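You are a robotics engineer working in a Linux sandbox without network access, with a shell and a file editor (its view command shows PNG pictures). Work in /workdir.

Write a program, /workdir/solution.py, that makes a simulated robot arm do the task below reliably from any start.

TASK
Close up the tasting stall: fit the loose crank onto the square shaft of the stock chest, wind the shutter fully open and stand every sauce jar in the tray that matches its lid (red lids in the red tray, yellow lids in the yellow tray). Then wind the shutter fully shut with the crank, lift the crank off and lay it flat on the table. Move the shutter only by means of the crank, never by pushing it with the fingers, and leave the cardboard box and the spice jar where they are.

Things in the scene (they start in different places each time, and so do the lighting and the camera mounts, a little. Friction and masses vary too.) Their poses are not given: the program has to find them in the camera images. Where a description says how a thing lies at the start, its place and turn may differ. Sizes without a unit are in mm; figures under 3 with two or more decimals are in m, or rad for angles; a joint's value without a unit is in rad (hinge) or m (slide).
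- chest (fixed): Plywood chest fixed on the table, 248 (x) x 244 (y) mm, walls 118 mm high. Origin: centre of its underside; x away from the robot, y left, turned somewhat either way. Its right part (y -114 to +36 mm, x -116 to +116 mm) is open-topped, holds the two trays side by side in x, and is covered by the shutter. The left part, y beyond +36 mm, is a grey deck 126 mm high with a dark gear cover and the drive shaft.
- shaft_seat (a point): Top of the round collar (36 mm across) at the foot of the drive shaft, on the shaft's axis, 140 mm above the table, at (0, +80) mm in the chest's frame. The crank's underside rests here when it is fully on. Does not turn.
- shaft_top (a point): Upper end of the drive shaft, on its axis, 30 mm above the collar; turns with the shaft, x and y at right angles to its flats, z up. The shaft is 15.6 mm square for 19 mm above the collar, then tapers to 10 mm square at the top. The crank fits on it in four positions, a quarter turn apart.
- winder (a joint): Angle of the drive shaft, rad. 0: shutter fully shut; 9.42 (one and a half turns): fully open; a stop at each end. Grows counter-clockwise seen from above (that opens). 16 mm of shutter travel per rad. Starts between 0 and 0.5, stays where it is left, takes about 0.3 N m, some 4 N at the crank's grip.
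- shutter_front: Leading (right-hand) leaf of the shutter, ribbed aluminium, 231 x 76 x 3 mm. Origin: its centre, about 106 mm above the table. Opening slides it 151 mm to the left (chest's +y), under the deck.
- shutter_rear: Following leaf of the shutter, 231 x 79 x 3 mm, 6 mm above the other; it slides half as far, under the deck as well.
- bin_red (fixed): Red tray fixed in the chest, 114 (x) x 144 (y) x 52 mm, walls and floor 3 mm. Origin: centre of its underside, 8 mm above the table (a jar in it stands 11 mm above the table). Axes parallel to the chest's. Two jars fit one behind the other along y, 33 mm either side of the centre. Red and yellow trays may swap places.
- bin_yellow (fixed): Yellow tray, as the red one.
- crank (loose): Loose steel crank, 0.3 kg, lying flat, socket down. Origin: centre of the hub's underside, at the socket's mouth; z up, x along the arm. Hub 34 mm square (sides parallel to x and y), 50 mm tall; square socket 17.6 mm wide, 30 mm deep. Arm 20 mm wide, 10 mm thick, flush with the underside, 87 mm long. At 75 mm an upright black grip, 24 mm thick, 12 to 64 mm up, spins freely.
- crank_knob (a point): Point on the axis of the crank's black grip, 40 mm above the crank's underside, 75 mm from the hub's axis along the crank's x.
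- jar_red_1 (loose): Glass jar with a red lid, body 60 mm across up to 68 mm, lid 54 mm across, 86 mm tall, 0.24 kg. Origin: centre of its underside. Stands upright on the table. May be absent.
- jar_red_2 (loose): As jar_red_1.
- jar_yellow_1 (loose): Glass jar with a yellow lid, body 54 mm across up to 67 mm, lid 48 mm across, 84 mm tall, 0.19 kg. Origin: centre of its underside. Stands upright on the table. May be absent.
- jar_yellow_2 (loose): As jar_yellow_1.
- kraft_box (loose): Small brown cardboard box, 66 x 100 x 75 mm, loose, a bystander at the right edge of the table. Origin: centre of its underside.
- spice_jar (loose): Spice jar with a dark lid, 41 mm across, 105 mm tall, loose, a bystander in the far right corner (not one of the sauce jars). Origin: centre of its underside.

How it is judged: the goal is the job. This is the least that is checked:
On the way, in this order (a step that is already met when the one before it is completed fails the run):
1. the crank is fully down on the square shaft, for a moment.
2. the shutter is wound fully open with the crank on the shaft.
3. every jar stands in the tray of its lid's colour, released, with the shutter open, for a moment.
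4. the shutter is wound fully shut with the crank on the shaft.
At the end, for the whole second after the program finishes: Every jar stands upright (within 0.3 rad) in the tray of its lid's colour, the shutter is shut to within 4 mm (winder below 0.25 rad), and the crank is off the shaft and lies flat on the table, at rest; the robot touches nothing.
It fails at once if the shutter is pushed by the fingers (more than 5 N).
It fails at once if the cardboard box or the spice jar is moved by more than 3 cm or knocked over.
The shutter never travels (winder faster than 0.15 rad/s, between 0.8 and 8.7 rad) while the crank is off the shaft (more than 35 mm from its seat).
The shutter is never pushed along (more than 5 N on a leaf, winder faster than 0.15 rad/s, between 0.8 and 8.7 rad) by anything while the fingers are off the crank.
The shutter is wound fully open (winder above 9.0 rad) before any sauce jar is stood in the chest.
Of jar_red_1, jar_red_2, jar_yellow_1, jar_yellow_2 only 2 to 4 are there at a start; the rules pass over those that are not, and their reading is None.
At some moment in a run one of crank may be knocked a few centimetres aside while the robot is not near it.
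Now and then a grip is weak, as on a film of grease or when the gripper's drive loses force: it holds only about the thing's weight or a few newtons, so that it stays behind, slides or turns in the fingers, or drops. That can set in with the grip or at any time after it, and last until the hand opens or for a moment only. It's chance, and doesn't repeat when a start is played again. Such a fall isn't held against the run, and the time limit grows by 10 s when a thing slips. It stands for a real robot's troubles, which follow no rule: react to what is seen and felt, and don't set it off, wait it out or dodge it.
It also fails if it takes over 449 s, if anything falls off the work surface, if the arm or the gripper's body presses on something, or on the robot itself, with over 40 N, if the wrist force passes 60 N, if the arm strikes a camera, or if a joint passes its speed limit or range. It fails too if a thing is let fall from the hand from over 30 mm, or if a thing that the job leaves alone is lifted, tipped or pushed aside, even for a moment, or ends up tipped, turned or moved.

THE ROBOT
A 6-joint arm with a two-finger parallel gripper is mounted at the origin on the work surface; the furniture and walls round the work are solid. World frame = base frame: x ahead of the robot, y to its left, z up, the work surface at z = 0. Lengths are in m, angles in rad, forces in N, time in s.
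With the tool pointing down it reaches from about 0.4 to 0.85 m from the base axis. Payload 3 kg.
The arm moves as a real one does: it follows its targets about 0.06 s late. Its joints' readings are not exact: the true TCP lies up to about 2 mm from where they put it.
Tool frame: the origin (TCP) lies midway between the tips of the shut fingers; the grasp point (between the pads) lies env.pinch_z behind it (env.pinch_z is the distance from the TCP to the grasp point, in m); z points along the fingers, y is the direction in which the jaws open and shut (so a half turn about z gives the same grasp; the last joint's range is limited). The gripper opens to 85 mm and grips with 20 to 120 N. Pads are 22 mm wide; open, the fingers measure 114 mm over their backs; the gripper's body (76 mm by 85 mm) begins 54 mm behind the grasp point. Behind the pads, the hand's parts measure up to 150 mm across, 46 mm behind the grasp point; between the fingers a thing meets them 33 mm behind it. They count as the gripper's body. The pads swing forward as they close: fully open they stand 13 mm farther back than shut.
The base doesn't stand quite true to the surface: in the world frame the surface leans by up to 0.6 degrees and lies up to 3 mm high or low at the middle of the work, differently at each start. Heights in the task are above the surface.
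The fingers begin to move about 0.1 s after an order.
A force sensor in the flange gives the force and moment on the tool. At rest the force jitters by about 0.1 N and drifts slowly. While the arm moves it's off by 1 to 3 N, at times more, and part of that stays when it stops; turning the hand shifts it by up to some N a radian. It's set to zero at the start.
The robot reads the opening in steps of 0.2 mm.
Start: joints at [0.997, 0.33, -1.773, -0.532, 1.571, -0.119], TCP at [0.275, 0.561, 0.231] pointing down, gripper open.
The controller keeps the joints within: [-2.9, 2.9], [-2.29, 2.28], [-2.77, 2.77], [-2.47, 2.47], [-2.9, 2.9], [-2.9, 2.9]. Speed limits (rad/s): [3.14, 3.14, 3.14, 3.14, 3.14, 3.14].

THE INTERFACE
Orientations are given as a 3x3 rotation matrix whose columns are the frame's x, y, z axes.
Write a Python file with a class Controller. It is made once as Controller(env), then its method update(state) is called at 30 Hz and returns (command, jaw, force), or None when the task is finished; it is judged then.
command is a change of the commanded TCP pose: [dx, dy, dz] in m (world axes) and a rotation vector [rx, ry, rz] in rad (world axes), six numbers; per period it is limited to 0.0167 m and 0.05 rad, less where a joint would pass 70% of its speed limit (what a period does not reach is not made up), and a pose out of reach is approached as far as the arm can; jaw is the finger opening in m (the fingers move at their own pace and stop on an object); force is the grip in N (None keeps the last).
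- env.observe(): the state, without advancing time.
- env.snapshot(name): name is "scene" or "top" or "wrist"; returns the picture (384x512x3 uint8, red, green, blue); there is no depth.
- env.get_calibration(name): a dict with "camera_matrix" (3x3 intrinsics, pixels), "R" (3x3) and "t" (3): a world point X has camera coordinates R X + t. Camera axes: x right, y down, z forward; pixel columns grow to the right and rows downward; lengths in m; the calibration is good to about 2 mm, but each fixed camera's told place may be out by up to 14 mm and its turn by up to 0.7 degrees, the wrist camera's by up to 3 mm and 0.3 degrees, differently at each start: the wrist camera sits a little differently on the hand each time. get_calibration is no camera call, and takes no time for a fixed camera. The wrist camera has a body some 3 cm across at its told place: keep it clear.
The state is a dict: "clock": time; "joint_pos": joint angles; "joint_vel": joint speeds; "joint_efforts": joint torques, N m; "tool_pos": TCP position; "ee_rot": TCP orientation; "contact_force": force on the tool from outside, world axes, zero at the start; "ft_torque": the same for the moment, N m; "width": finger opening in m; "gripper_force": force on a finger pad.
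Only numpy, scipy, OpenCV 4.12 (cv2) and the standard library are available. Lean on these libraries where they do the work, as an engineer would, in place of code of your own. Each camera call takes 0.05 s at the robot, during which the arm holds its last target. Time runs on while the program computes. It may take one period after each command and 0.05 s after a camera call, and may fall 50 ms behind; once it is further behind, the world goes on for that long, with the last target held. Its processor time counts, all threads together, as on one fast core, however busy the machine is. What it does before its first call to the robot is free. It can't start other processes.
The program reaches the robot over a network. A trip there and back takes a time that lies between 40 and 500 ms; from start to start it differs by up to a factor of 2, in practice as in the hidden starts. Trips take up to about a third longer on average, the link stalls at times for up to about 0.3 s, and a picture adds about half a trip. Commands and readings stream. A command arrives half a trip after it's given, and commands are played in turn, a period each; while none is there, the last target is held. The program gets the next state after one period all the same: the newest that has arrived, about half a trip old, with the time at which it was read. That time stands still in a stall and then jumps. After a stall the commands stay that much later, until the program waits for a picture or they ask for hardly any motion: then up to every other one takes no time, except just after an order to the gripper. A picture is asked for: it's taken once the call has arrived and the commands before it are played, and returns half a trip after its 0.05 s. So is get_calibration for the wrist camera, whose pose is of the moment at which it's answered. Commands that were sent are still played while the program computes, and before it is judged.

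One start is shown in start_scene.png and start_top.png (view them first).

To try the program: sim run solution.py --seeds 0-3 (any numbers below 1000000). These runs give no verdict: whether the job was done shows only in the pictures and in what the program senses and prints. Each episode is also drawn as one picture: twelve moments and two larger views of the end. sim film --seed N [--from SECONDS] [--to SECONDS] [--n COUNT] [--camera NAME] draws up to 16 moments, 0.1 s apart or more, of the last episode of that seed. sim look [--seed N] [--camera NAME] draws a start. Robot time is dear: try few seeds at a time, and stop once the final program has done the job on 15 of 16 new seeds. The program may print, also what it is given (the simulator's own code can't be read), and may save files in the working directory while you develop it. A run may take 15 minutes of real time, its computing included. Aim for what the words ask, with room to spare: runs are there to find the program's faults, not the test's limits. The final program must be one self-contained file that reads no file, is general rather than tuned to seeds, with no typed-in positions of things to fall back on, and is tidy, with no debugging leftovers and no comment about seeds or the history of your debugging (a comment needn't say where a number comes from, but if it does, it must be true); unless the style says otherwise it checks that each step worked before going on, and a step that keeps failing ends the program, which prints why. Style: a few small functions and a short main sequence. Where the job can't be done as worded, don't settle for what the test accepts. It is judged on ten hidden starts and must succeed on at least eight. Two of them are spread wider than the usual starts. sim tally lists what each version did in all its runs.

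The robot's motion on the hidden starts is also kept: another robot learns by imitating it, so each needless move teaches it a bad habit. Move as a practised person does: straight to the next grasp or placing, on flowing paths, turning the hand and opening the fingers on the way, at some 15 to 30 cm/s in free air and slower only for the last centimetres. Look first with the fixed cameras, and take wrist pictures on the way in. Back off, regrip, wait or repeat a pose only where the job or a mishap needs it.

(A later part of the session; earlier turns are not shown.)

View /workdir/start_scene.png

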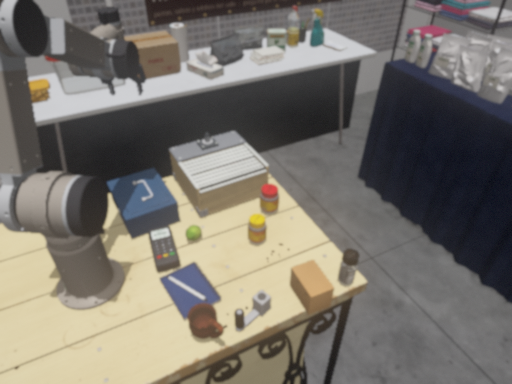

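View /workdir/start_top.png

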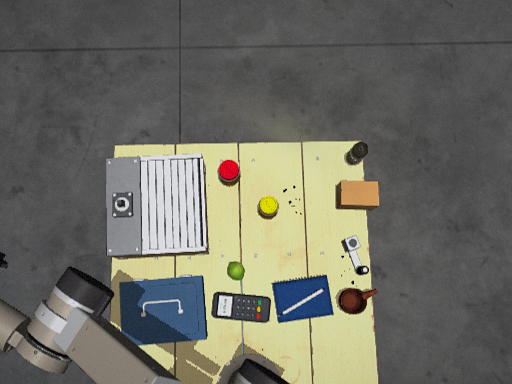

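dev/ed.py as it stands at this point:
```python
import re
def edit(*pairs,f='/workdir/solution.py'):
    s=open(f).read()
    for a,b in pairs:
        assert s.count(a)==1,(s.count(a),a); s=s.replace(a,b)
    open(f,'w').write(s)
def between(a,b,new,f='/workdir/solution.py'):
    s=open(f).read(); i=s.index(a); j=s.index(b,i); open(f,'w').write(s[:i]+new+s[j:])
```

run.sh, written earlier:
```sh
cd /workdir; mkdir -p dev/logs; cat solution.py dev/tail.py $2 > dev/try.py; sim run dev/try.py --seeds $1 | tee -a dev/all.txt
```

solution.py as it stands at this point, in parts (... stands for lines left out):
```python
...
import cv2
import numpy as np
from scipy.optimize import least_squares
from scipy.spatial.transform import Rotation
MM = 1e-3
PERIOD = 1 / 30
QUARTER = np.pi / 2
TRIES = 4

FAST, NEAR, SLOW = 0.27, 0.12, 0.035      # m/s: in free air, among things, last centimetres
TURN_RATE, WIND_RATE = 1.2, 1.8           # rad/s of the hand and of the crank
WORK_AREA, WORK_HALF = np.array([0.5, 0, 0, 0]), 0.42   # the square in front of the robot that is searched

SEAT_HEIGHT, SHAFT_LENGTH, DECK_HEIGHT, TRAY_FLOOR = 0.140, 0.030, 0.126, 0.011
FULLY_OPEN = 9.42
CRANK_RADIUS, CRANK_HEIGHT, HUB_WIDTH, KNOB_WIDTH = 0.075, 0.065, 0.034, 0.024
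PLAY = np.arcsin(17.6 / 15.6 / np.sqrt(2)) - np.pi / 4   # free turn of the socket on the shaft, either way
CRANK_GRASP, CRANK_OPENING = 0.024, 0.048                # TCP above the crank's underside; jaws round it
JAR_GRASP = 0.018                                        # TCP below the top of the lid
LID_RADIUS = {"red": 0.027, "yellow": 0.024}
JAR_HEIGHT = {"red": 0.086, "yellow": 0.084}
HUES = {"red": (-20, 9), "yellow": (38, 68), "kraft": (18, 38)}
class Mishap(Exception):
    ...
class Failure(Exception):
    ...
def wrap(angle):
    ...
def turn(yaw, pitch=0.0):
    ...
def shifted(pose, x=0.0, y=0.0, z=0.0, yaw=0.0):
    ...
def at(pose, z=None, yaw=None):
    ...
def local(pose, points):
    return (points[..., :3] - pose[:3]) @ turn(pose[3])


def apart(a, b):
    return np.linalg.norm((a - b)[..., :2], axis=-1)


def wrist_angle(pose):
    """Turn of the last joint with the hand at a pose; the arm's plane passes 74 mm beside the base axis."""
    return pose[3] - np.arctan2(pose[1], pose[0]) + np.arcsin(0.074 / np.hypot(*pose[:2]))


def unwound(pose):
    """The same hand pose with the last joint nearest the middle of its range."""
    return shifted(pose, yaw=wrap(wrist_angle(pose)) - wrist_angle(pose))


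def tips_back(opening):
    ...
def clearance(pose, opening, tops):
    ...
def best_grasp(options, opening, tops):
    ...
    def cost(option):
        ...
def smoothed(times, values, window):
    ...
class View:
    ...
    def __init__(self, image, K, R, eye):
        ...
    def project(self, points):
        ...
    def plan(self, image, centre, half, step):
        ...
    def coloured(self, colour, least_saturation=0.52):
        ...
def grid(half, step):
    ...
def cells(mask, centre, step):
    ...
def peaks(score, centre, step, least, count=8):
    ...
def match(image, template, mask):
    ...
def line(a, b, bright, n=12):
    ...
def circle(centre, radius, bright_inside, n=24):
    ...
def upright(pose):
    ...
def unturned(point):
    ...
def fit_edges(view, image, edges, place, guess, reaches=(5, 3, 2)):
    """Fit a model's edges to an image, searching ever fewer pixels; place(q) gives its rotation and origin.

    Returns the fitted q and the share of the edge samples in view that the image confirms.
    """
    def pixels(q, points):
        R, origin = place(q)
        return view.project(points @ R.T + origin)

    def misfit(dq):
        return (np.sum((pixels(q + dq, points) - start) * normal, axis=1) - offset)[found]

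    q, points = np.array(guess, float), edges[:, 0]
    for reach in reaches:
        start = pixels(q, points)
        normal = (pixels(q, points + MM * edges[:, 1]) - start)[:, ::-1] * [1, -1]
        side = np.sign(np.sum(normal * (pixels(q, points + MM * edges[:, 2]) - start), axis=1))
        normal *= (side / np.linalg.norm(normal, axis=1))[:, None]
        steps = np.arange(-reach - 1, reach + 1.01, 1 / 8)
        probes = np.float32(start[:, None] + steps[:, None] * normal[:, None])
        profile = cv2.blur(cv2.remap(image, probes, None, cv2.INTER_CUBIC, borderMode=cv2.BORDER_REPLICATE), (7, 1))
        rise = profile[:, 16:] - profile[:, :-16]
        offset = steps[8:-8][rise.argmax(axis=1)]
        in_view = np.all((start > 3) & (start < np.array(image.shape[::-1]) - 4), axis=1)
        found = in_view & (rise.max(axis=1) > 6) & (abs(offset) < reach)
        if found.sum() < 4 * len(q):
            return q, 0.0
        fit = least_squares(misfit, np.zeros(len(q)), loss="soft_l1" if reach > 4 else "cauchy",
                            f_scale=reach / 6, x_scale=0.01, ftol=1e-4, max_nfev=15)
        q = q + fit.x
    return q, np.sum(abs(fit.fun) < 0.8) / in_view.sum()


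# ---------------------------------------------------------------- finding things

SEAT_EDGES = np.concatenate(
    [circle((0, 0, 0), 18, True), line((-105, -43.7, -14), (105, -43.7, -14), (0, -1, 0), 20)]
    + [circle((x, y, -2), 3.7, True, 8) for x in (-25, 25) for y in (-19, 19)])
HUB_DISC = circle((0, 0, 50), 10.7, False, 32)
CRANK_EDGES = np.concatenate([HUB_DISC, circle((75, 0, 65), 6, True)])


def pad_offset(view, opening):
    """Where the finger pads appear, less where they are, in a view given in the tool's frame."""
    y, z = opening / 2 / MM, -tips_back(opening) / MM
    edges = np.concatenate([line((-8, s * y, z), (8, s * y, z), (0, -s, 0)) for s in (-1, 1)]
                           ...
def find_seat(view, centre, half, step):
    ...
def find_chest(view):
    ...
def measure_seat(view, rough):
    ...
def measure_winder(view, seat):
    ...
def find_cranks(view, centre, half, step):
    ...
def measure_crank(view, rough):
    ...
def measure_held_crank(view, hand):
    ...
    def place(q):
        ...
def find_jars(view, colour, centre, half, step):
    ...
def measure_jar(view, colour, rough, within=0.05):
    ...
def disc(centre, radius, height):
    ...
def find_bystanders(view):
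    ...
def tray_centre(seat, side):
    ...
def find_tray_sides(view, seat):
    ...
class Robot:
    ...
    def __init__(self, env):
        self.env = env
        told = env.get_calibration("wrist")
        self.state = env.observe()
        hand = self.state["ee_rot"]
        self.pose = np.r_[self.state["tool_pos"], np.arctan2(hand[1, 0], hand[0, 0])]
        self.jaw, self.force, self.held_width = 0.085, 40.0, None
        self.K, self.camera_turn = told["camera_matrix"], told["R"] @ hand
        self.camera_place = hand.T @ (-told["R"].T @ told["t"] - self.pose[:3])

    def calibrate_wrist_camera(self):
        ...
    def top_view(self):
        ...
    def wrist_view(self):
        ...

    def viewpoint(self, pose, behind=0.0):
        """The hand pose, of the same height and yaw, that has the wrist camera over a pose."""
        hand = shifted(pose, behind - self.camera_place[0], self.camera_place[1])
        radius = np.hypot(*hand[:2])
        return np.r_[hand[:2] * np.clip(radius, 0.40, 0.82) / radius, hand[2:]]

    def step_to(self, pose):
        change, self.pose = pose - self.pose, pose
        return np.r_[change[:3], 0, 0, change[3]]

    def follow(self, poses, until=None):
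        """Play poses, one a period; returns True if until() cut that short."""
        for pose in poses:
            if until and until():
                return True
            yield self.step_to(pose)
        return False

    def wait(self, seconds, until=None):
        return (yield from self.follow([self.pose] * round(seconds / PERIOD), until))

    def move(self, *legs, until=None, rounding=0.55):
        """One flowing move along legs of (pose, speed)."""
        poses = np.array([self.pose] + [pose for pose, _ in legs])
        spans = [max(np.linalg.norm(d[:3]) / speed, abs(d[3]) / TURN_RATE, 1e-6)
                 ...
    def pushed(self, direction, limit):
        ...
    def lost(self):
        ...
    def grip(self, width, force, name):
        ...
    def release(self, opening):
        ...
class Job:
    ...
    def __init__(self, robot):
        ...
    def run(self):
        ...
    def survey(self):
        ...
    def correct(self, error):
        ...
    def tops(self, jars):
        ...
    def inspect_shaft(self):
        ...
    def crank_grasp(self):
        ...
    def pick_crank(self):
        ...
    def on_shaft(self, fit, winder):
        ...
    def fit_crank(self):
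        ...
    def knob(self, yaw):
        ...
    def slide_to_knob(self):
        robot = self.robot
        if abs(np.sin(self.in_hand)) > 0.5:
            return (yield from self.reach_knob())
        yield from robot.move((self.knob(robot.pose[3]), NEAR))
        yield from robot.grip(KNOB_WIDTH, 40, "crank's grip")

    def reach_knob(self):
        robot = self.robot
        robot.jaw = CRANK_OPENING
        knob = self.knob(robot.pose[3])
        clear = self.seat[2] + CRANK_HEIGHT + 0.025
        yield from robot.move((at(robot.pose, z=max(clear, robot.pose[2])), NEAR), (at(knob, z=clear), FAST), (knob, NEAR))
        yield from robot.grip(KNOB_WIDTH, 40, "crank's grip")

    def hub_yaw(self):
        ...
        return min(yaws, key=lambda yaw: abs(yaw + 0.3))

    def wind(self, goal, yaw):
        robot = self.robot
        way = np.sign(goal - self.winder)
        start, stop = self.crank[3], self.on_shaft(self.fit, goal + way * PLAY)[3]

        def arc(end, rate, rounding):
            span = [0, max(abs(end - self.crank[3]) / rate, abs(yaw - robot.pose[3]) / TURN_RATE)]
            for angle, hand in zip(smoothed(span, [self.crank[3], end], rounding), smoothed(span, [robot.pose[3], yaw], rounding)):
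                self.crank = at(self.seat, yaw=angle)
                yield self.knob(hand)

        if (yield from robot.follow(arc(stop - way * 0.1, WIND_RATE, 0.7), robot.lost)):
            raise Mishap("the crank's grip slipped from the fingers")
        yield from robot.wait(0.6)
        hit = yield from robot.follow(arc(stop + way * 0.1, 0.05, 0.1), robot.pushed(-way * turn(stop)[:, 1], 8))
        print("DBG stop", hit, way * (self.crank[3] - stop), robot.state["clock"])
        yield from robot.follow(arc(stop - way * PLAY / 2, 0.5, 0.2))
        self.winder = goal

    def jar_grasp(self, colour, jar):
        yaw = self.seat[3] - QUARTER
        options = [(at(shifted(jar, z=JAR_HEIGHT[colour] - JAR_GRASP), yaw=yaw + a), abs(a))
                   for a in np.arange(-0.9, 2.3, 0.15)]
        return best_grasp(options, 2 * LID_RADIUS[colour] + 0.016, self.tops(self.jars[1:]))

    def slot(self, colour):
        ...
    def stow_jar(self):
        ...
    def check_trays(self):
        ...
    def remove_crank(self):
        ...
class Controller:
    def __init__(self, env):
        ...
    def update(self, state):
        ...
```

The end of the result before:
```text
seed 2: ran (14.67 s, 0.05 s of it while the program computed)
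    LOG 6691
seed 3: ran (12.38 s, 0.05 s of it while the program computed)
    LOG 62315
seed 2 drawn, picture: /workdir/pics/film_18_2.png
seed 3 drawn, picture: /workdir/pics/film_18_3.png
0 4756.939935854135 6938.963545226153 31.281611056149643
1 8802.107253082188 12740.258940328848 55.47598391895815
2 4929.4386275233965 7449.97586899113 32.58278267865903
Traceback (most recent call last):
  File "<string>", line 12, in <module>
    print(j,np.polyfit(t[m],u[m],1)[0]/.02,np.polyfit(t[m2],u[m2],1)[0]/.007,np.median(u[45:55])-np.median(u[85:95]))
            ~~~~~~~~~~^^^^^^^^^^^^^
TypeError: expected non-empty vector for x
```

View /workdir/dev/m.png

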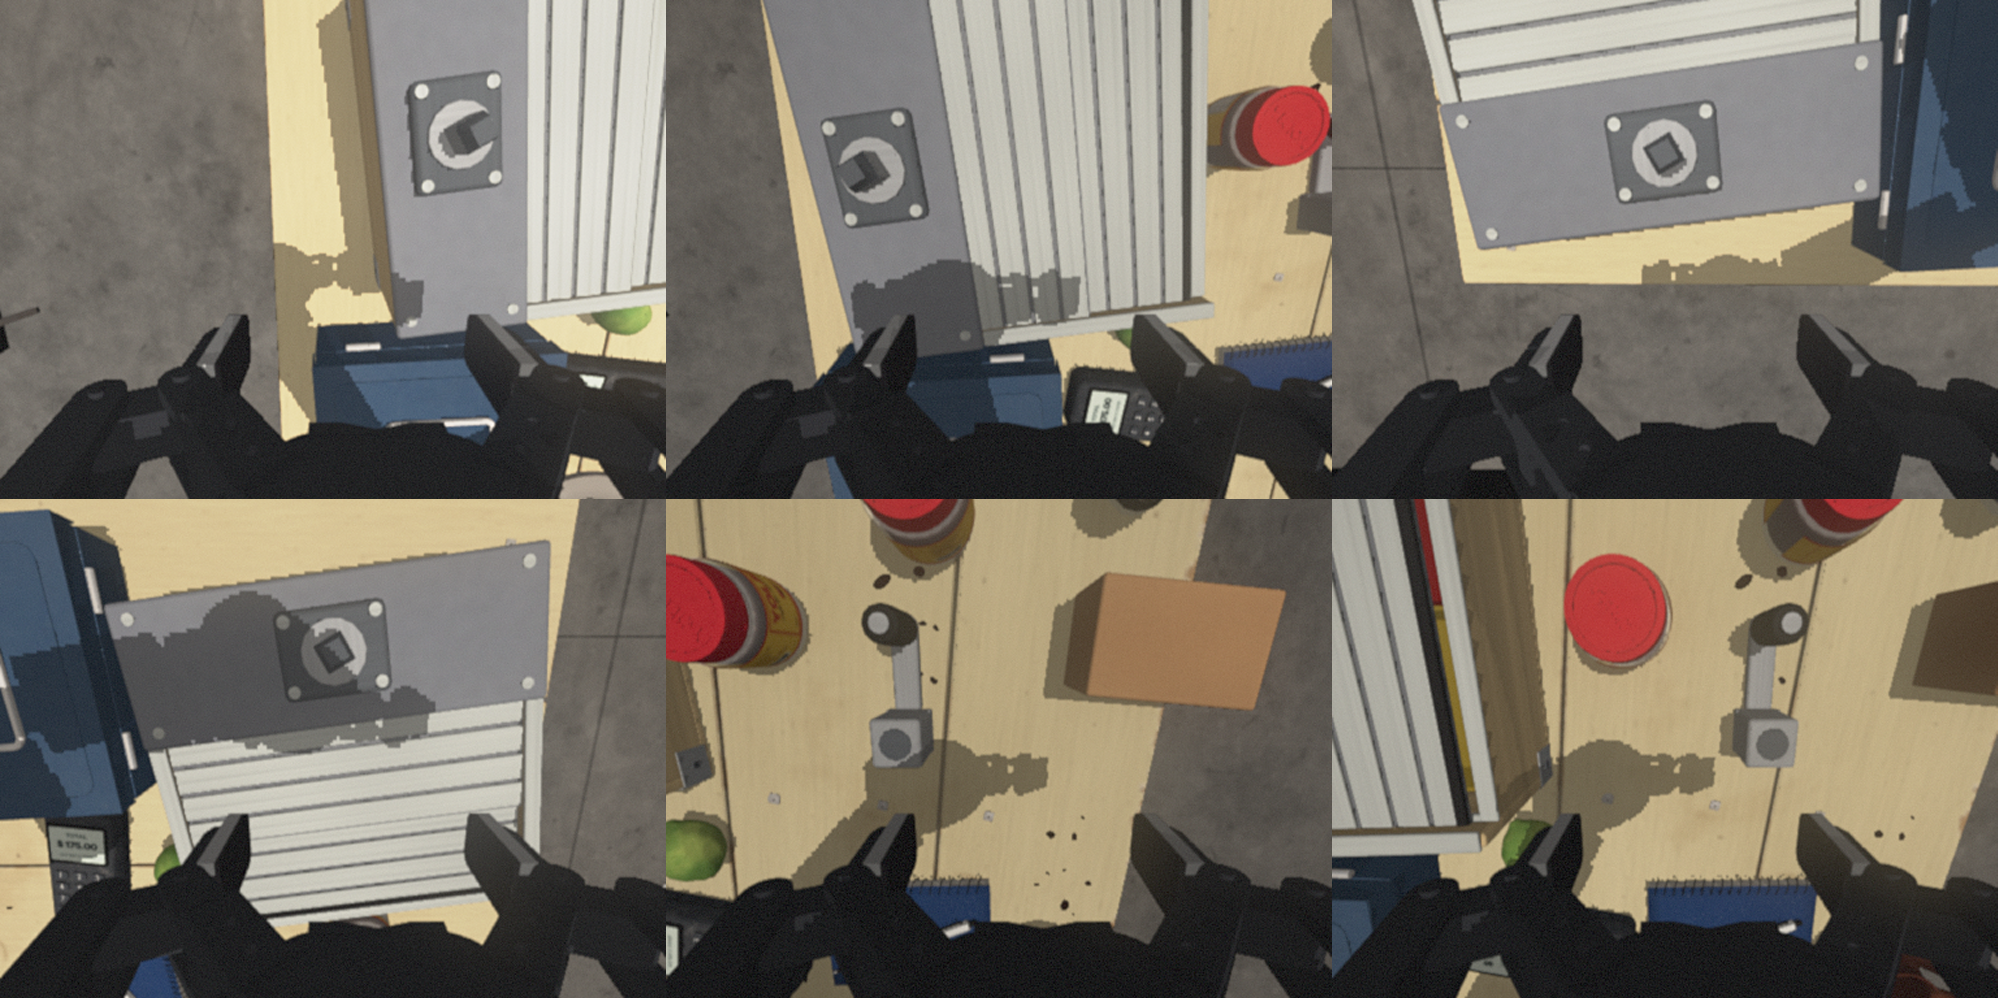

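```bash
cd /workdir; cp dev/logs/6691.pkl dev/id2.pkl; cp dev/logs/62315.pkl dev/id3.pkl; dev/x "
rows=[]
for f in ('dev/id2.pkl','dev/id3.pkl'):
    L,V=load(f);L=L[-215:]
    t=np.array([l[0]['clock'] for l in L]);Q=np.array([l[0]['joint_pos'] for l in L]);T=np.array([l[0]['joint_efforts'] for l in L])
    tt=np.arange(215)/30
    rows+=[('q',[np.interp(tt,t-t[0],x) for x in (Q-Q[0]).T[:4]*1e3]),('T',[np.interp(tt,t-t[0],x) for x in (T-T[0]).T[:4]])]
    print((Q-Q[0])[:100].max(0)*1e3,(Q-Q[0])[-1]*1e3)
plot(tt,rows,H=280)
for L in (pickle.load(open('dev/p1.pkl','rb'))[0],load('dev/cal1.pkl')[0],load('dev/id2.pkl')[0],load('dev/id3.pkl')[0]):
    Q=np.array([l[0]['joint_pos'] for l in L]);T=np.array([l[0]['joint_efforts'] for l in L]);W=np.array([l[0]['joint_vel'] for l in L])
    for j in (0,1,2,3,5):
        m=abs(W[:,j])>.008;A=np.c_[np.sign(W[:,j]),W[:,j],Q[:,0]*0+1,np.sin(Q[:,1]-Q[:,2])*(j in(1,2)),np.sin(Q[:,1])*(j==1)]
        s=least_squares(lambda x:A[m]@x-T[m,j],np.zeros(5),loss='soft_l1',f_scale=.5,x_scale=10);print(j,s.x.round(2),np.median(abs(s.fun)))
"
```

View /workdir/dev/m.png

```text
[26.2969 26.433  26.3214 26.5272  0.0114 26.8115] [18.7086 18.753  18.7352 18.8539 -0.0397 19.2234]
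[26.2539 26.3535 26.2354 26.4487  0.0011 26.3239] [18.6945 18.7428 18.6742 18.7629 -0.0671 18.6425]
0 [15.91  6.43 -0.47  0.    0.  ] 0.2913793901498707
1 [ 29.64  10.42 -17.48  -3.75 -55.17] 0.6492778491813753
2 [15.94  6.83  7.97 17.52  0.  ] 0.22922465436291217
3 [ 7.65  3.73 -5.64  0.    0.  ] 0.09817179714459723
5 [1.41 0.48 0.01 0.   0.  ] 0.0851587588419298
0 [15.4   8.33 -0.13  0.    0.  ] 0.38508121289008024
1 [ 27.    14.73  -5.52 -19.83 -55.78] 0.5277716573950926
2 [15.98  6.37  6.71 19.26  0.  ] 0.27750897773184713
3 [ 7.62  3.37 -5.64  0.    0.  ] 0.07857254441301098
5 [ 1.29  0.58 -0.    0.    0.  ] 0.0653497009962053
0 [15.44  7.87 -0.17  0.    0.  ] 0.09652280088844378
1 [ 27.88  12.02 -49.69  32.24 -50.58] 0.28165004557082085
2 [16.14  6.25  2.71 24.08  0.  ] 0.11403599279536536
3 [ 7.63  3.43 -5.62  0.    0.  ] 0.034707987989475164
5 [ 1.32  0.56 -0.    0.    0.  ] 0.00996670490011442
0 [15.45  7.86  0.13  0.    0.  ] 0.049974746800357295
1 [  28.04    6.13   97.3  -140.57  -64.45] 0.1824172946642193
2 [ 16.21   4.48 102.81 -94.75   0.  ] 0.04171547738108039
3 [ 7.64  3.6  -5.61  0.    0.  ] 0.0229585555850349
5 [1.32 0.55 0.   0.   0.  ] 0.006194856477490296
```

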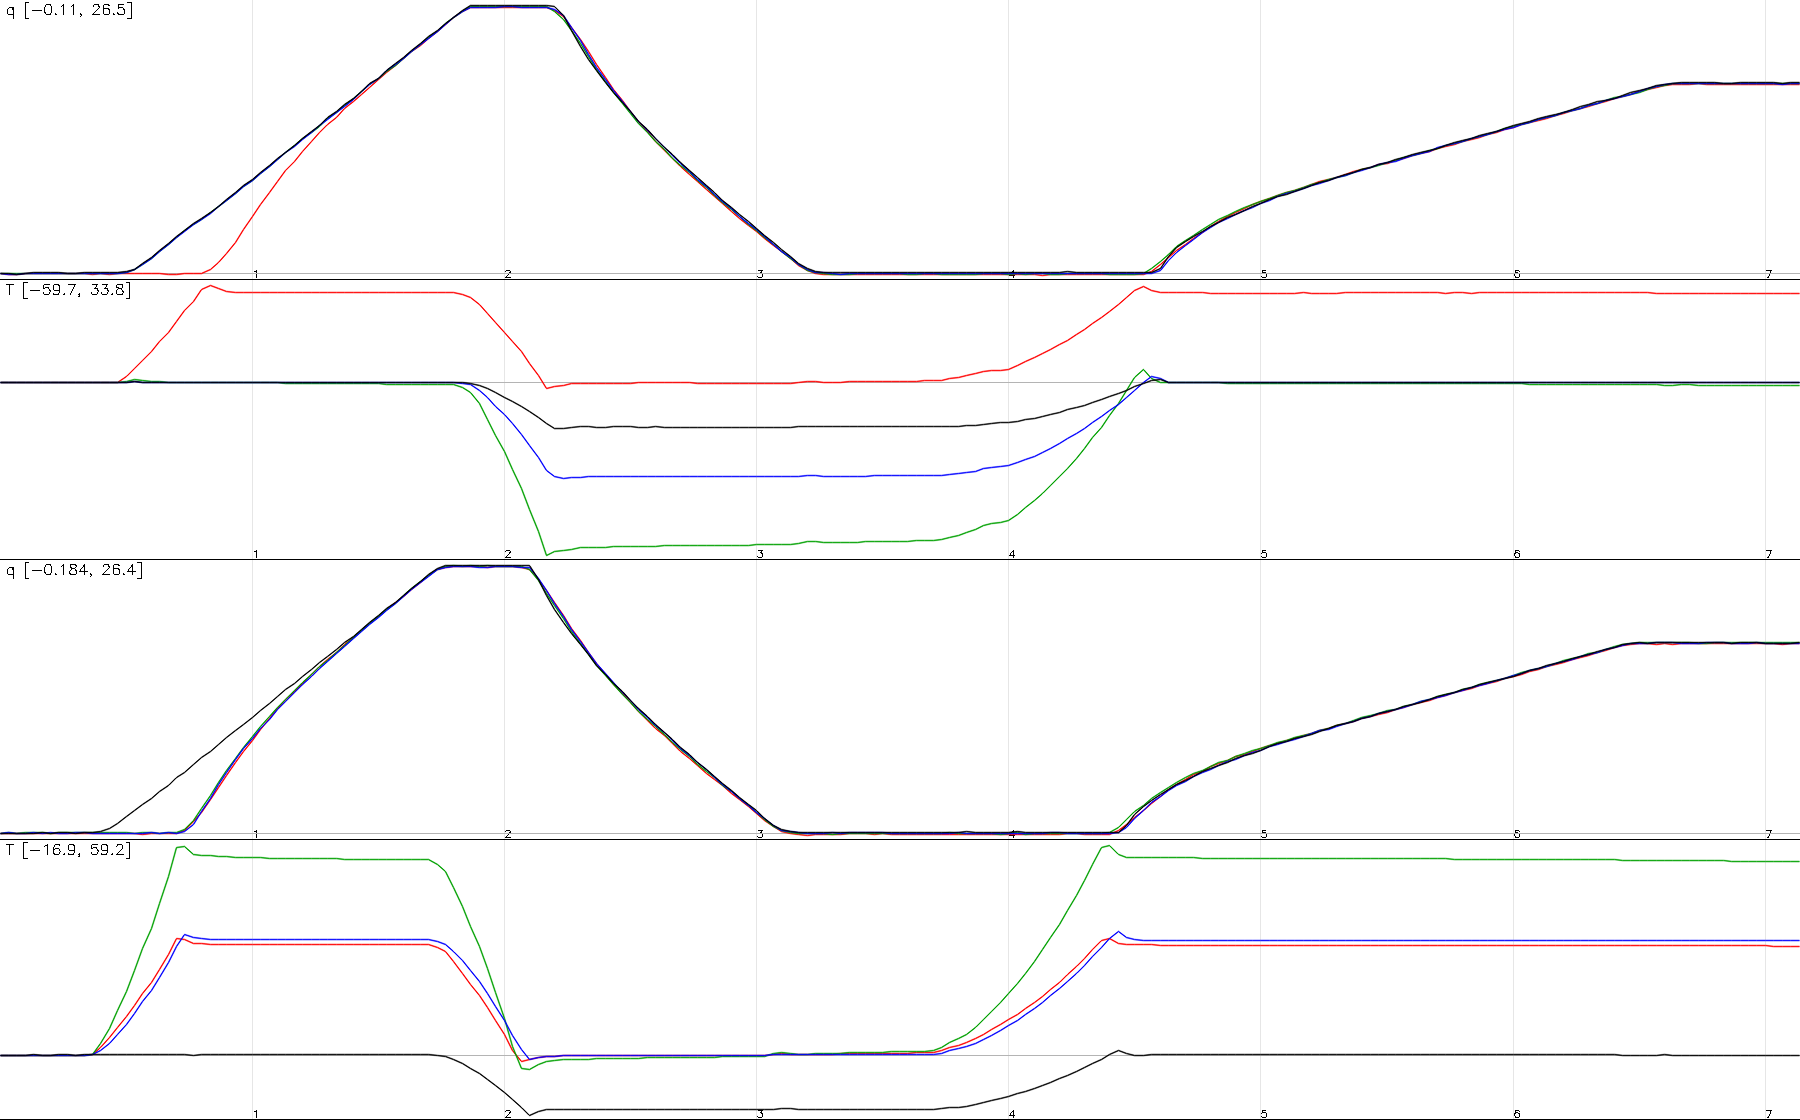

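```bash
cd /workdir; dev/x "
Ls=[pickle.load(open('dev/p1.pkl','rb'))[0],load('dev/cal1.pkl')[0],load('dev/id2.pkl')[0],load('dev/id3.pkl')[0]]
g=lambda L,k:np.array([l[0][k] for l in L])
L=sum(Ls,[]);Q,T,W=g(L,'joint_pos'),g(L,'joint_efforts'),g(L,'joint_vel');U=Q*0
for j in (1,2,3):
    m=abs(W[:,j])>.008;A=np.c_[np.sign(W[:,j]),W[:,j],Q[:,0]*0+1,np.sin(Q[:,1]-Q[:,2])*(j in(1,2)),np.sin(Q[:,1])*(j==1)]
    s=least_squares(lambda x:A[m]@x-T[m,j],np.zeros(5),loss='soft_l1',f_scale=.5,x_scale=10);print(j,s.x.round(2),np.median(abs(s.fun)))
    U[:,j]=(T[:,j]-A[:,2:]@s.x[2:])/s.x[0]
tilt=(Q[:,1]-Q[:,2]+Q[:,3]-np.pi/2)*1e3;it=tilt+4.6*(U[:,1]-U[:,2]+U[:,3])
rows=[]
for m in (slice(0,400),slice(400,800)): rows+=[('tilt, i',[tilt[m],it[m]]),('max joint speed, w/o q6',[abs(W[m]).max(1),abs(W[m,:4]).max(1)])]
plot(np.arange(400)/30,rows,H=280)
"
```

View /workdir/dev/m.png

```text
1 [ 27.7   14.05  -4.24 -21.26 -53.2 ] 0.5844451420731192
2 [16.07  6.38  7.01 18.88  0.  ] 0.22884324242045873
3 [ 7.63  3.7  -5.62  0.    0.  ] 0.04902524890835602
```

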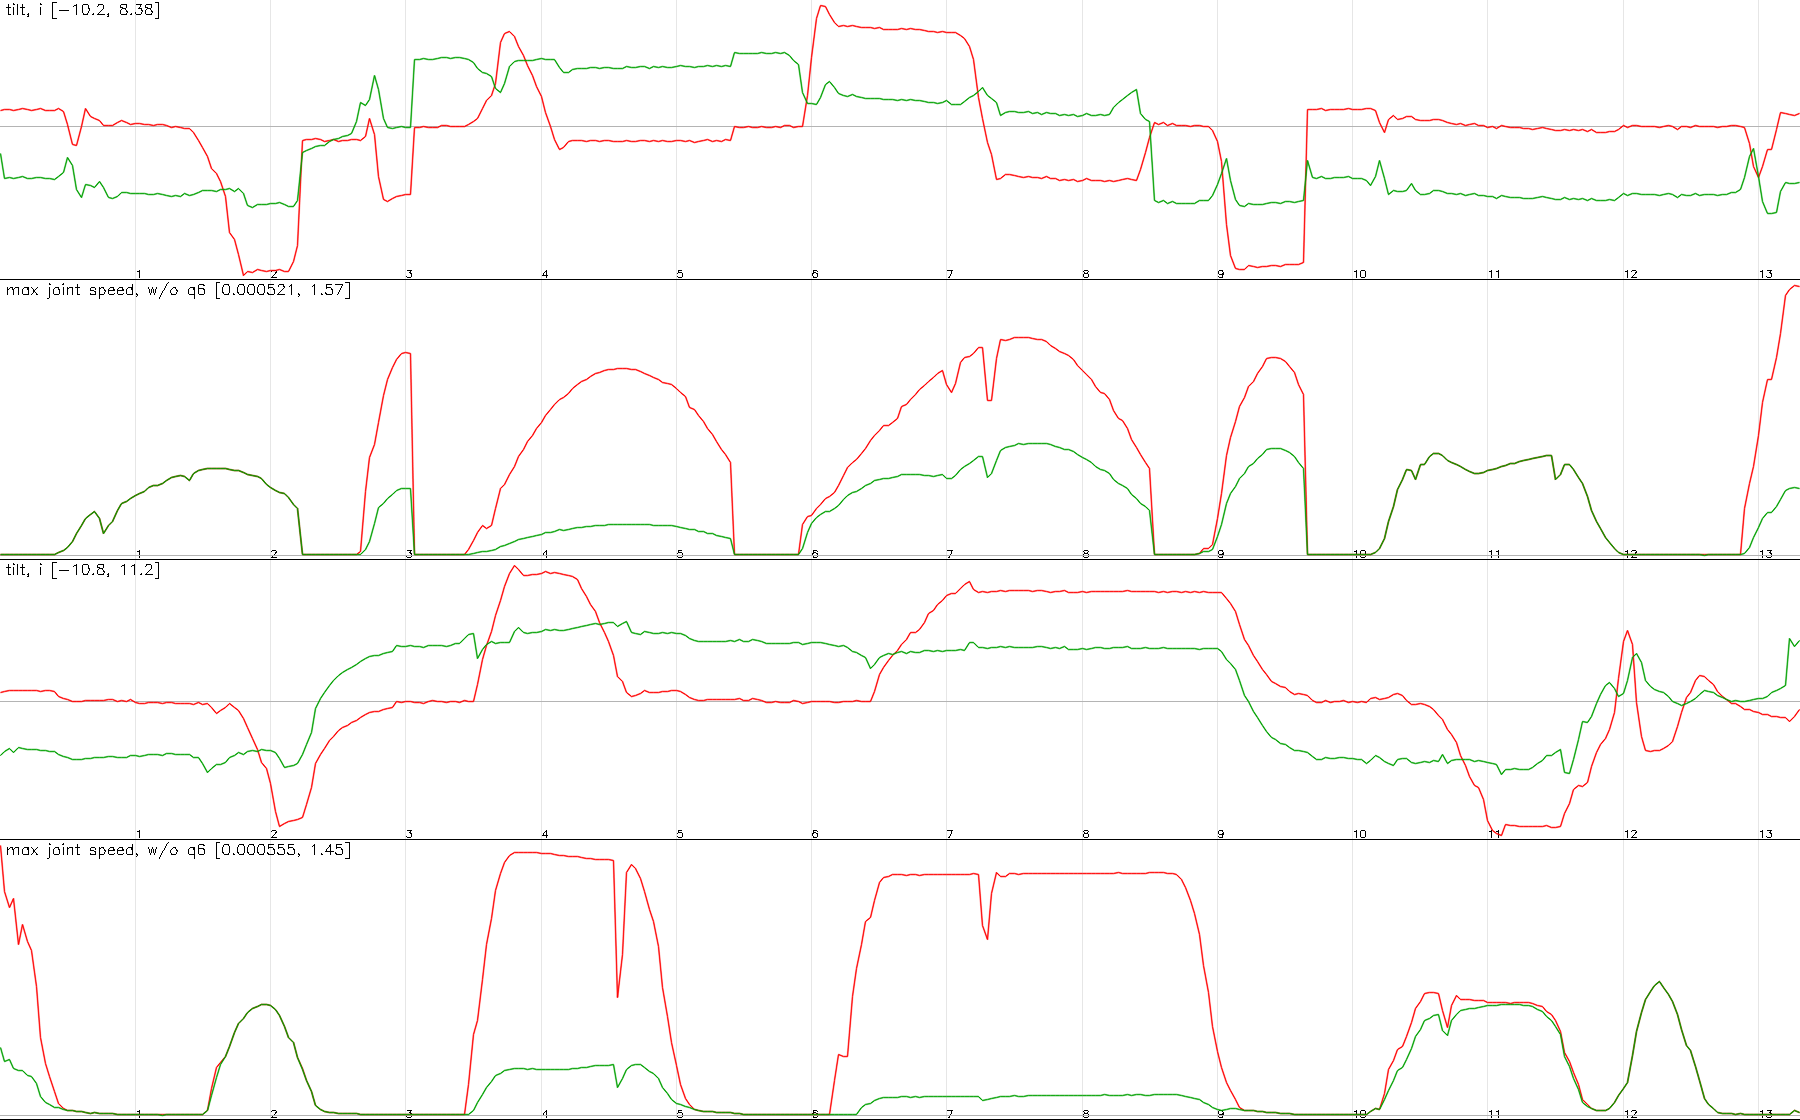

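```bash
cd /workdir; cat > dev/e1.py <<'E'
from ed import *
between('def wrist_angle','def unwound','''def arm_joints(pose):
    """Angles of the first four joints with the hand pointing down at a pose."""
    radius = np.hypot(*pose[:2])
    out, up = np.sqrt(radius ** 2 - ARM_ASIDE ** 2) - WRIST_LINK, pose[2] + HAND_LENGTH - SHOULDER_HEIGHT
    bend = np.arccos(np.clip((out ** 2 + up ** 2 - UPPER_ARM ** 2 - FOREARM ** 2) / (2 * UPPER_ARM * FOREARM), -1, 1))
    lean = np.arctan2(out, up) - np.arctan2(FOREARM * np.sin(bend), UPPER_ARM + FOREARM * np.cos(bend))
    return np.array([np.arctan2(pose[1], pose[0]) - np.arcsin(ARM_ASIDE / radius), lean, -bend, QUARTER - lean - bend])


def hand_place(joints):
    """TCP position, and the hand's tilt as a rotation vector, for angles of the first four joints."""
    tilt = joints[1] - joints[2] + joints[3] - QUARTER
    slopes = np.array([joints[1], joints[1] - joints[2], tilt + QUARTER, tilt + np.pi])
    links = np.array([UPPER_ARM, FOREARM, WRIST_LINK, HAND_LENGTH])
    base = turn(joints[0])
    return np.r_[base @ [links @ np.sin(slopes), ARM_ASIDE, links @ np.cos(slopes) + SHOULDER_HEIGHT], base @ [0, tilt, 0]]


def wrist_angle(pose):
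    """Turn of the last joint with the hand at a pose."""
    return pose[3] - arm_joints(pose)[0]


''')
between('    def step_to','    def follow','''    def step_to(self, pose):
        """The command for one period. Each joint's target leads it by as much as its friction holds it back."""
        joints = arm_joints(pose)
        change = joints - arm_joints(self.pose)
        self.friction = np.clip(self.friction + 8 * change, -FRICTION_LAG, FRICTION_LAG)
        if np.max(abs(np.r_[change, pose[3] - self.pose[3] - change[0]])) < CATCH_UP_SPEED * PERIOD:
            self.caught_up += (self.friction - self.caught_up) * PERIOD / CATCH_UP_TIME
        target = hand_place(joints + self.friction - self.caught_up)
        facing = Rotation.from_rotvec(target[3:]) * Rotation.from_rotvec([0, 0, pose[3]])
        command = np.r_[target[:3] - self.target, (facing * self.facing.inv()).as_rotvec()]
        self.pose, self.target, self.facing = pose, target[:3], facing
        return command

''')
edit(("SEAT_HEIGHT, SHAFT_LENGTH, DECK","""SHOULDER_HEIGHT, UPPER_ARM, FOREARM, WRIST_LINK, HAND_LENGTH, ARM_ASIDE = 0.2752, 0.3619, 0.3148, 0.232, 0.2266, 0.0742
FRICTION_LAG = 0.0045                      # rad by which friction keeps a moving joint behind its target
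CATCH_UP_SPEED, CATCH_UP_TIME = 0.2, 0.22  # below this joint speed the drives make up that lag in about this time

SEAT_HEIGHT, SHAFT_LENGTH, DECK"""),
("        self.jaw, self.force, self.held_width = 0.085","""        self.target, self.facing = self.pose[:3], Rotation.from_rotvec([0, 0, self.pose[3]])
        self.friction, self.caught_up = np.zeros(4), np.zeros(4)
        self.jaw, self.force, self.held_width = 0.085"""),
("circle((0, 0, 0), 18, True)","circle((0, 0, 0), 17.5, True)"),("(x, y, -2), 3.7","(x, y, -3.4), 3.6"),("50), 10.7","50), 10.8"),("65), 6, True","65.4), 5.9, True"))
E
cd dev; python3 e1.py; cd ..; cat > dev/idn2.py <<'E'
def _run(self):
    r=self.robot; r.calibrate_wrist_camera(); self.survey()
    c=at(self.seat,z=.24,yaw=0)
    yield from r.move((shifted(c,.075),FAST)); yield from r.wait(.7)
    yield from r.follow([at(shifted(at(c,yaw=a),.075),yaw=0) for a in smoothed([0,5.2],[0,9.42],.7)]); yield from r.wait(1)
    q=r.state['joint_pos'][:4].copy()
    for j,sg in ((5,1),(0,-1)):
        for i in range(120):
            v=.4*min(i/6,1-i/110,1) if i<110 else 0
            d=np.array([-v*(j==0),0,0,sg*.04*(1 if 6<i<18 else -1 if 18<=i<30 else 0)])/30
            cm=hand_place(q+d)-hand_place(q); q=q+d; cm[5]=-v/30; yield cm
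Job.run=_run
E
bash dev/run.sh 3 dev/idn2.py | grep -e LOG -e seed -e Error;  dev/x "
L,V=load(62315);g=lambda L,k:np.array([l[0][k] for l in L]);t=g(L,'clock');Q,W,P=g(L,'joint_pos'),g(L,'joint_vel'),g(L,'tool_pos')
C=np.array([l[1] for l in L]);c=C[-1,:2]+[.075,0]
tilt=(Q[:,1]-Q[:,2]+Q[:,3]-np.pi/2)*1e3
plot(t,[('radial,z',np.clip([apart(P[:,:2],c)*1e3-75,P[:,2]*1e3-240],-5,5)),('tilt',tilt),('speed',abs(W).max(1)),('w',W.T[:4])],H=280)
for v in load('dev/cal1.pkl')[1][2:8]: measure_seat(View(*v),np.array([.45,.24,.14,.12]))
"
```

View /workdir/dev/m.png

```text
seed 3: ran (19.86 s)
    LOG 62315
seed 3 drawn, picture: /workdir/pics/film_19_3.png
DBG find_seat [np.float32(0.59935945)]
DBG seat [0.45 0.24 0.14 0.12] [0.4527 0.2389 0.1371 0.1381] 1.0
DBG find_seat [np.float32(0.59854245)]
DBG seat [0.45 0.24 0.14 0.12] [0.4527 0.2389 0.1374 0.1371] 1.0
DBG find_seat [np.float32(0.4132), np.float32(0.33207184)]
DBG seat [0.45 0.24 0.14 0.12] [0.4524 0.2389 0.137  0.1317] 0.7916666666666666
DBG find_seat [np.float32(0.45145768), np.float32(0.33221033)]
DBG seat [0.45 0.24 0.14 0.12] [0.4529 0.2384 0.1412 0.1341] 0.9863013698630136
DBG find_seat [np.float32(0.63043904)]
DBG seat [0.45 0.24 0.14 0.12] [0.4532 0.2397 0.137  0.1364] 1.0
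DBG find_seat [np.float32(0.4328831)]
DBG seat [0.45 0.24 0.14 0.12] [0.4534 0.2386 0.1383 0.1352] 0.9736842105263158
```

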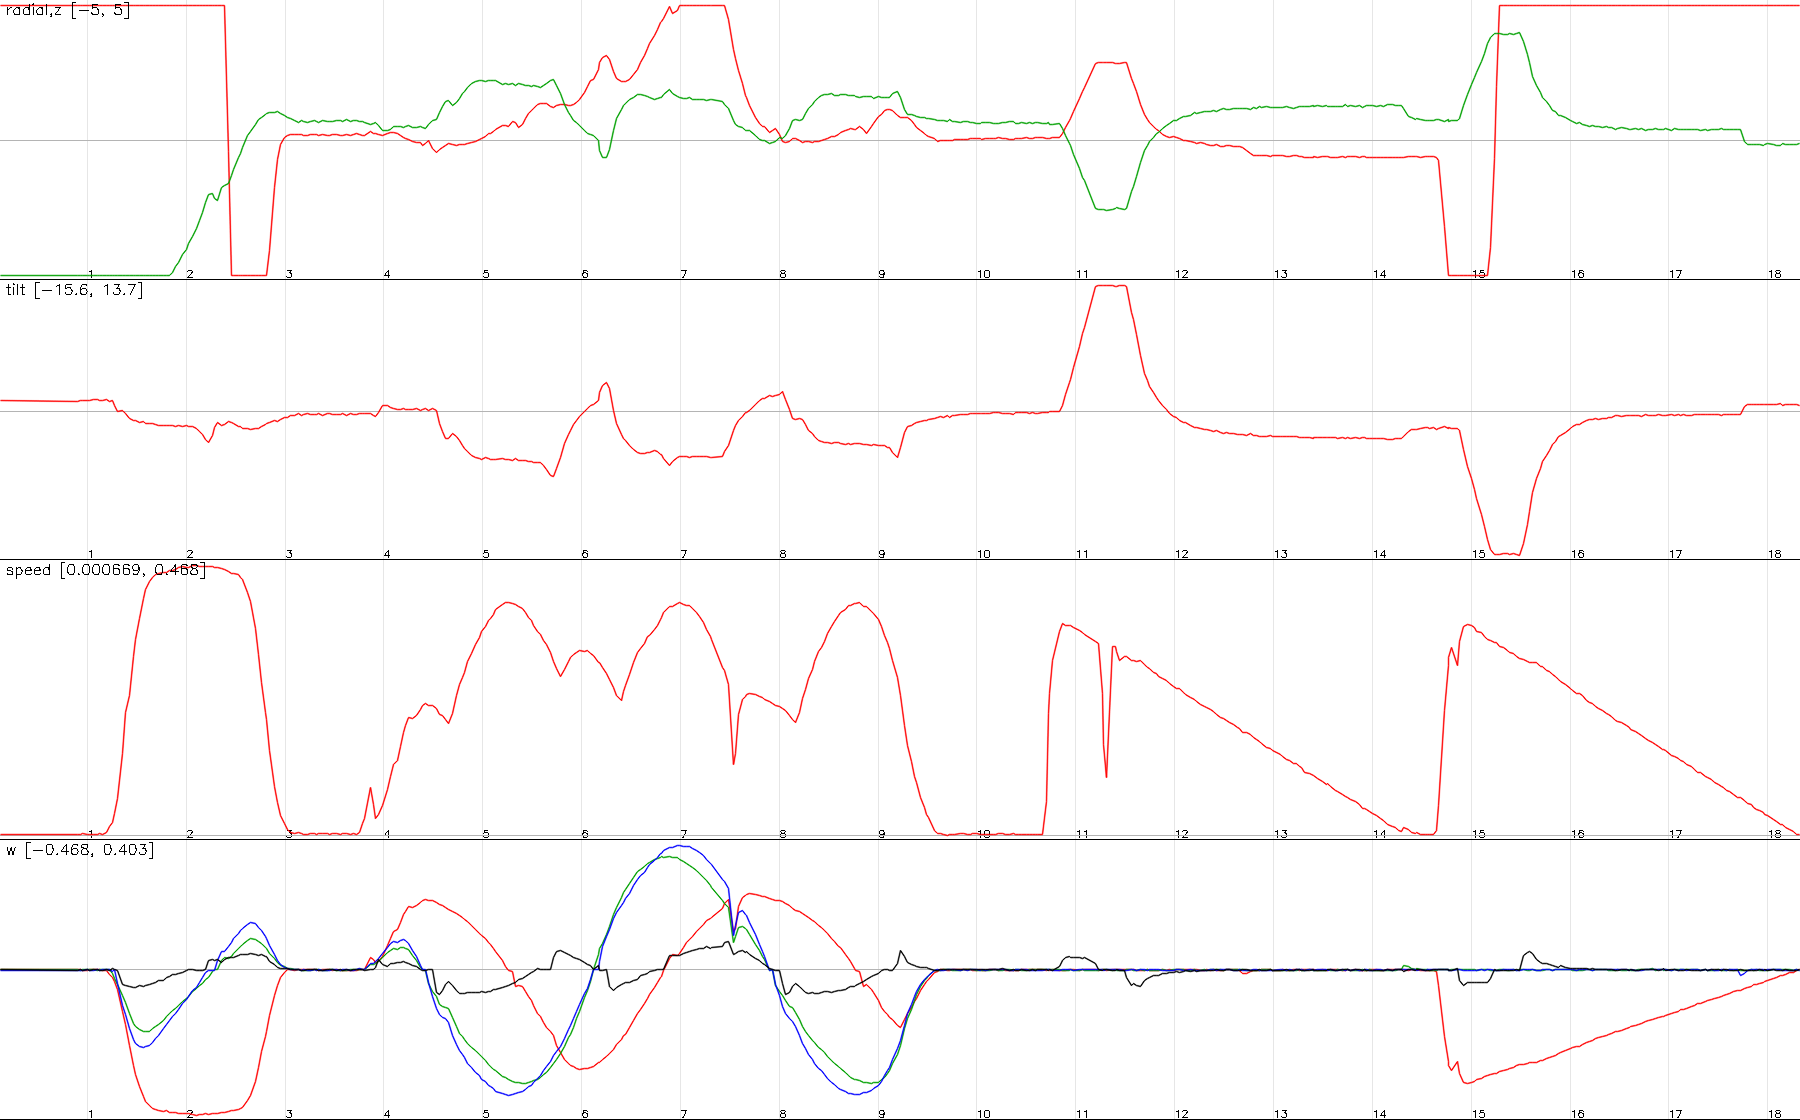

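```bash
cd /workdir; cat > dev/e2.py <<'E'
from ed import *
between('        def arc(end','        yield from robot.wait(0.6)','''        def arc(end, rate, rounding):
            angles = np.linspace(self.crank[3], end, 60)
            joints = [arm_joints(shifted(at(self.seat, yaw=a), CRANK_RADIUS, z=CRANK_GRASP)) for a in angles]
            spans = np.maximum(np.max(abs(np.diff(joints, axis=0)), axis=1) / 0.25, abs(np.diff(angles)) / rate)
            times = np.r_[0, np.cumsum(spans)]
            first = wrist_angle(robot.pose)
            wrist = first + np.clip((yaw - joints[-1][0] - first) / times[-1], -0.25, 0.25) * times
            z0 = robot.pose[2]
            for angle, hand, z in zip(smoothed(times, angles, rounding), smoothed(times, wrist, rounding), smoothed(times, np.r_[z0, [self.seat[2] + CRANK_GRASP + 0.0015] * 59], rounding)):
                self.crank = at(self.seat, yaw=angle)
                knob = self.knob(0)
                yield at(knob, z=z, yaw=hand + arm_joints(knob)[0])

        if (yield from robot.follow(arc(stop - way * 0.1, WIND_RATE, 0.7), robot.lost)):
            raise Mishap("the crank's grip slipped from the fingers")
''')
edit(("CATCH_UP_TIME = 0.2, 0.22","CATCH_UP_TIME = 0.3, 0.22"),("1.2, 1.8 ","1.2, 1.6 "),
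(", line((-105, -43.7, -14), (105, -43.7, -14), (0, -1, 0), 20)]","]\n    + [circle((x, y, -12.5), 3.5, True, 8) for x in (-112, 112) for y in (-33, 33)]"))
s=open('/workdir/solution.py').read().replace("KNOB_WIDTH, 40","KNOB_WIDTH, 20");open('/workdir/solution.py','w').write(s)
E
cd dev; python3 e2.py; cd ..; dev/x "
for v in load('dev/cal1.pkl')[1][2:8]:
    v=View(*v);s=measure_seat(v,np.array([.45,.24,.14,.13]))
    e=SEAT_EDGES[abs(SEAT_EDGES[:,0,0])<.05];s,_=fit_edges(v,v.grey,e,upright,s,(2,2));print(s)
    for x in(-112,112):
      for y in(-33,33):
        c=shifted(s,x*MM,y*MM,-.0125);q,k=fit_edges(v,v.grey,circle((0,0,0),3.5,True),lambda q:(np.eye(3),np.r_[q,c[2]]),c[:2])
        if k>.7: print('   ',local(s,np.r_[q,c[2]])*1e3)
"
```

```text
DBG find_seat [np.float32(0.6005023)]
DBG seat [0.45 0.24 0.14 0.13] [0.4526 0.2389 0.1392 0.1348] 1.0
[0.4526 0.2388 0.1388 0.1355]
    [-112.2553  -32.9945  -12.5   ]
    [-112.3071   33.193   -12.5   ]
DBG find_seat [np.float32(0.60023874)]
DBG seat [0.45 0.24 0.14 0.13] [0.4526 0.2389 0.1393 0.1342] 1.0
[0.4526 0.2389 0.1389 0.1349]
    [-112.2392  -32.9799  -12.5   ]
    [-112.4016   33.2427  -12.5   ]
DBG find_seat [np.float32(0.41413552), np.float32(0.34287584)]
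DBG seat [0.45 0.24 0.14 0.13] [0.4523 0.2393 0.1386 0.1368] 0.875
[0.4523 0.239  0.1377 0.1372]
    [-112.7065  -32.9354  -12.5   ]
DBG find_seat [np.float32(0.45263296), np.float32(0.335796)]
DBG seat [0.45 0.24 0.14 0.13] [0.4528 0.2392 0.1396 0.1314] 0.875
[0.4528 0.2392 0.1396 0.1311]
    [-111.8364  -33.1009  -12.5   ]
DBG find_seat [np.float32(0.6332817)]
DBG seat [0.45 0.24 0.14 0.13] [0.4531 0.2396 0.1383 0.134 ] 0.875
[0.4532 0.2396 0.1382 0.135 ]
    [-112.1585  -32.8609  -12.5   ]
    [-112.4049   33.3284  -12.5   ]
    [110.7421 -32.6046 -12.5   ]
    [111.1159  32.8281 -12.5   ]
DBG find_seat [np.float32(0.43490463)]
DBG seat [0.45 0.24 0.14 0.13] [0.4533 0.2386 0.1391 0.1341] 0.8636363636363636
[0.4534 0.2385 0.1393 0.1349]
    [-112.2032  -32.8183  -12.5   ]
    [-112.4854   33.1536  -12.5   ]
    [110.7001 -32.6375 -12.5   ]
    [110.9744  32.7455 -12.5   ]
```

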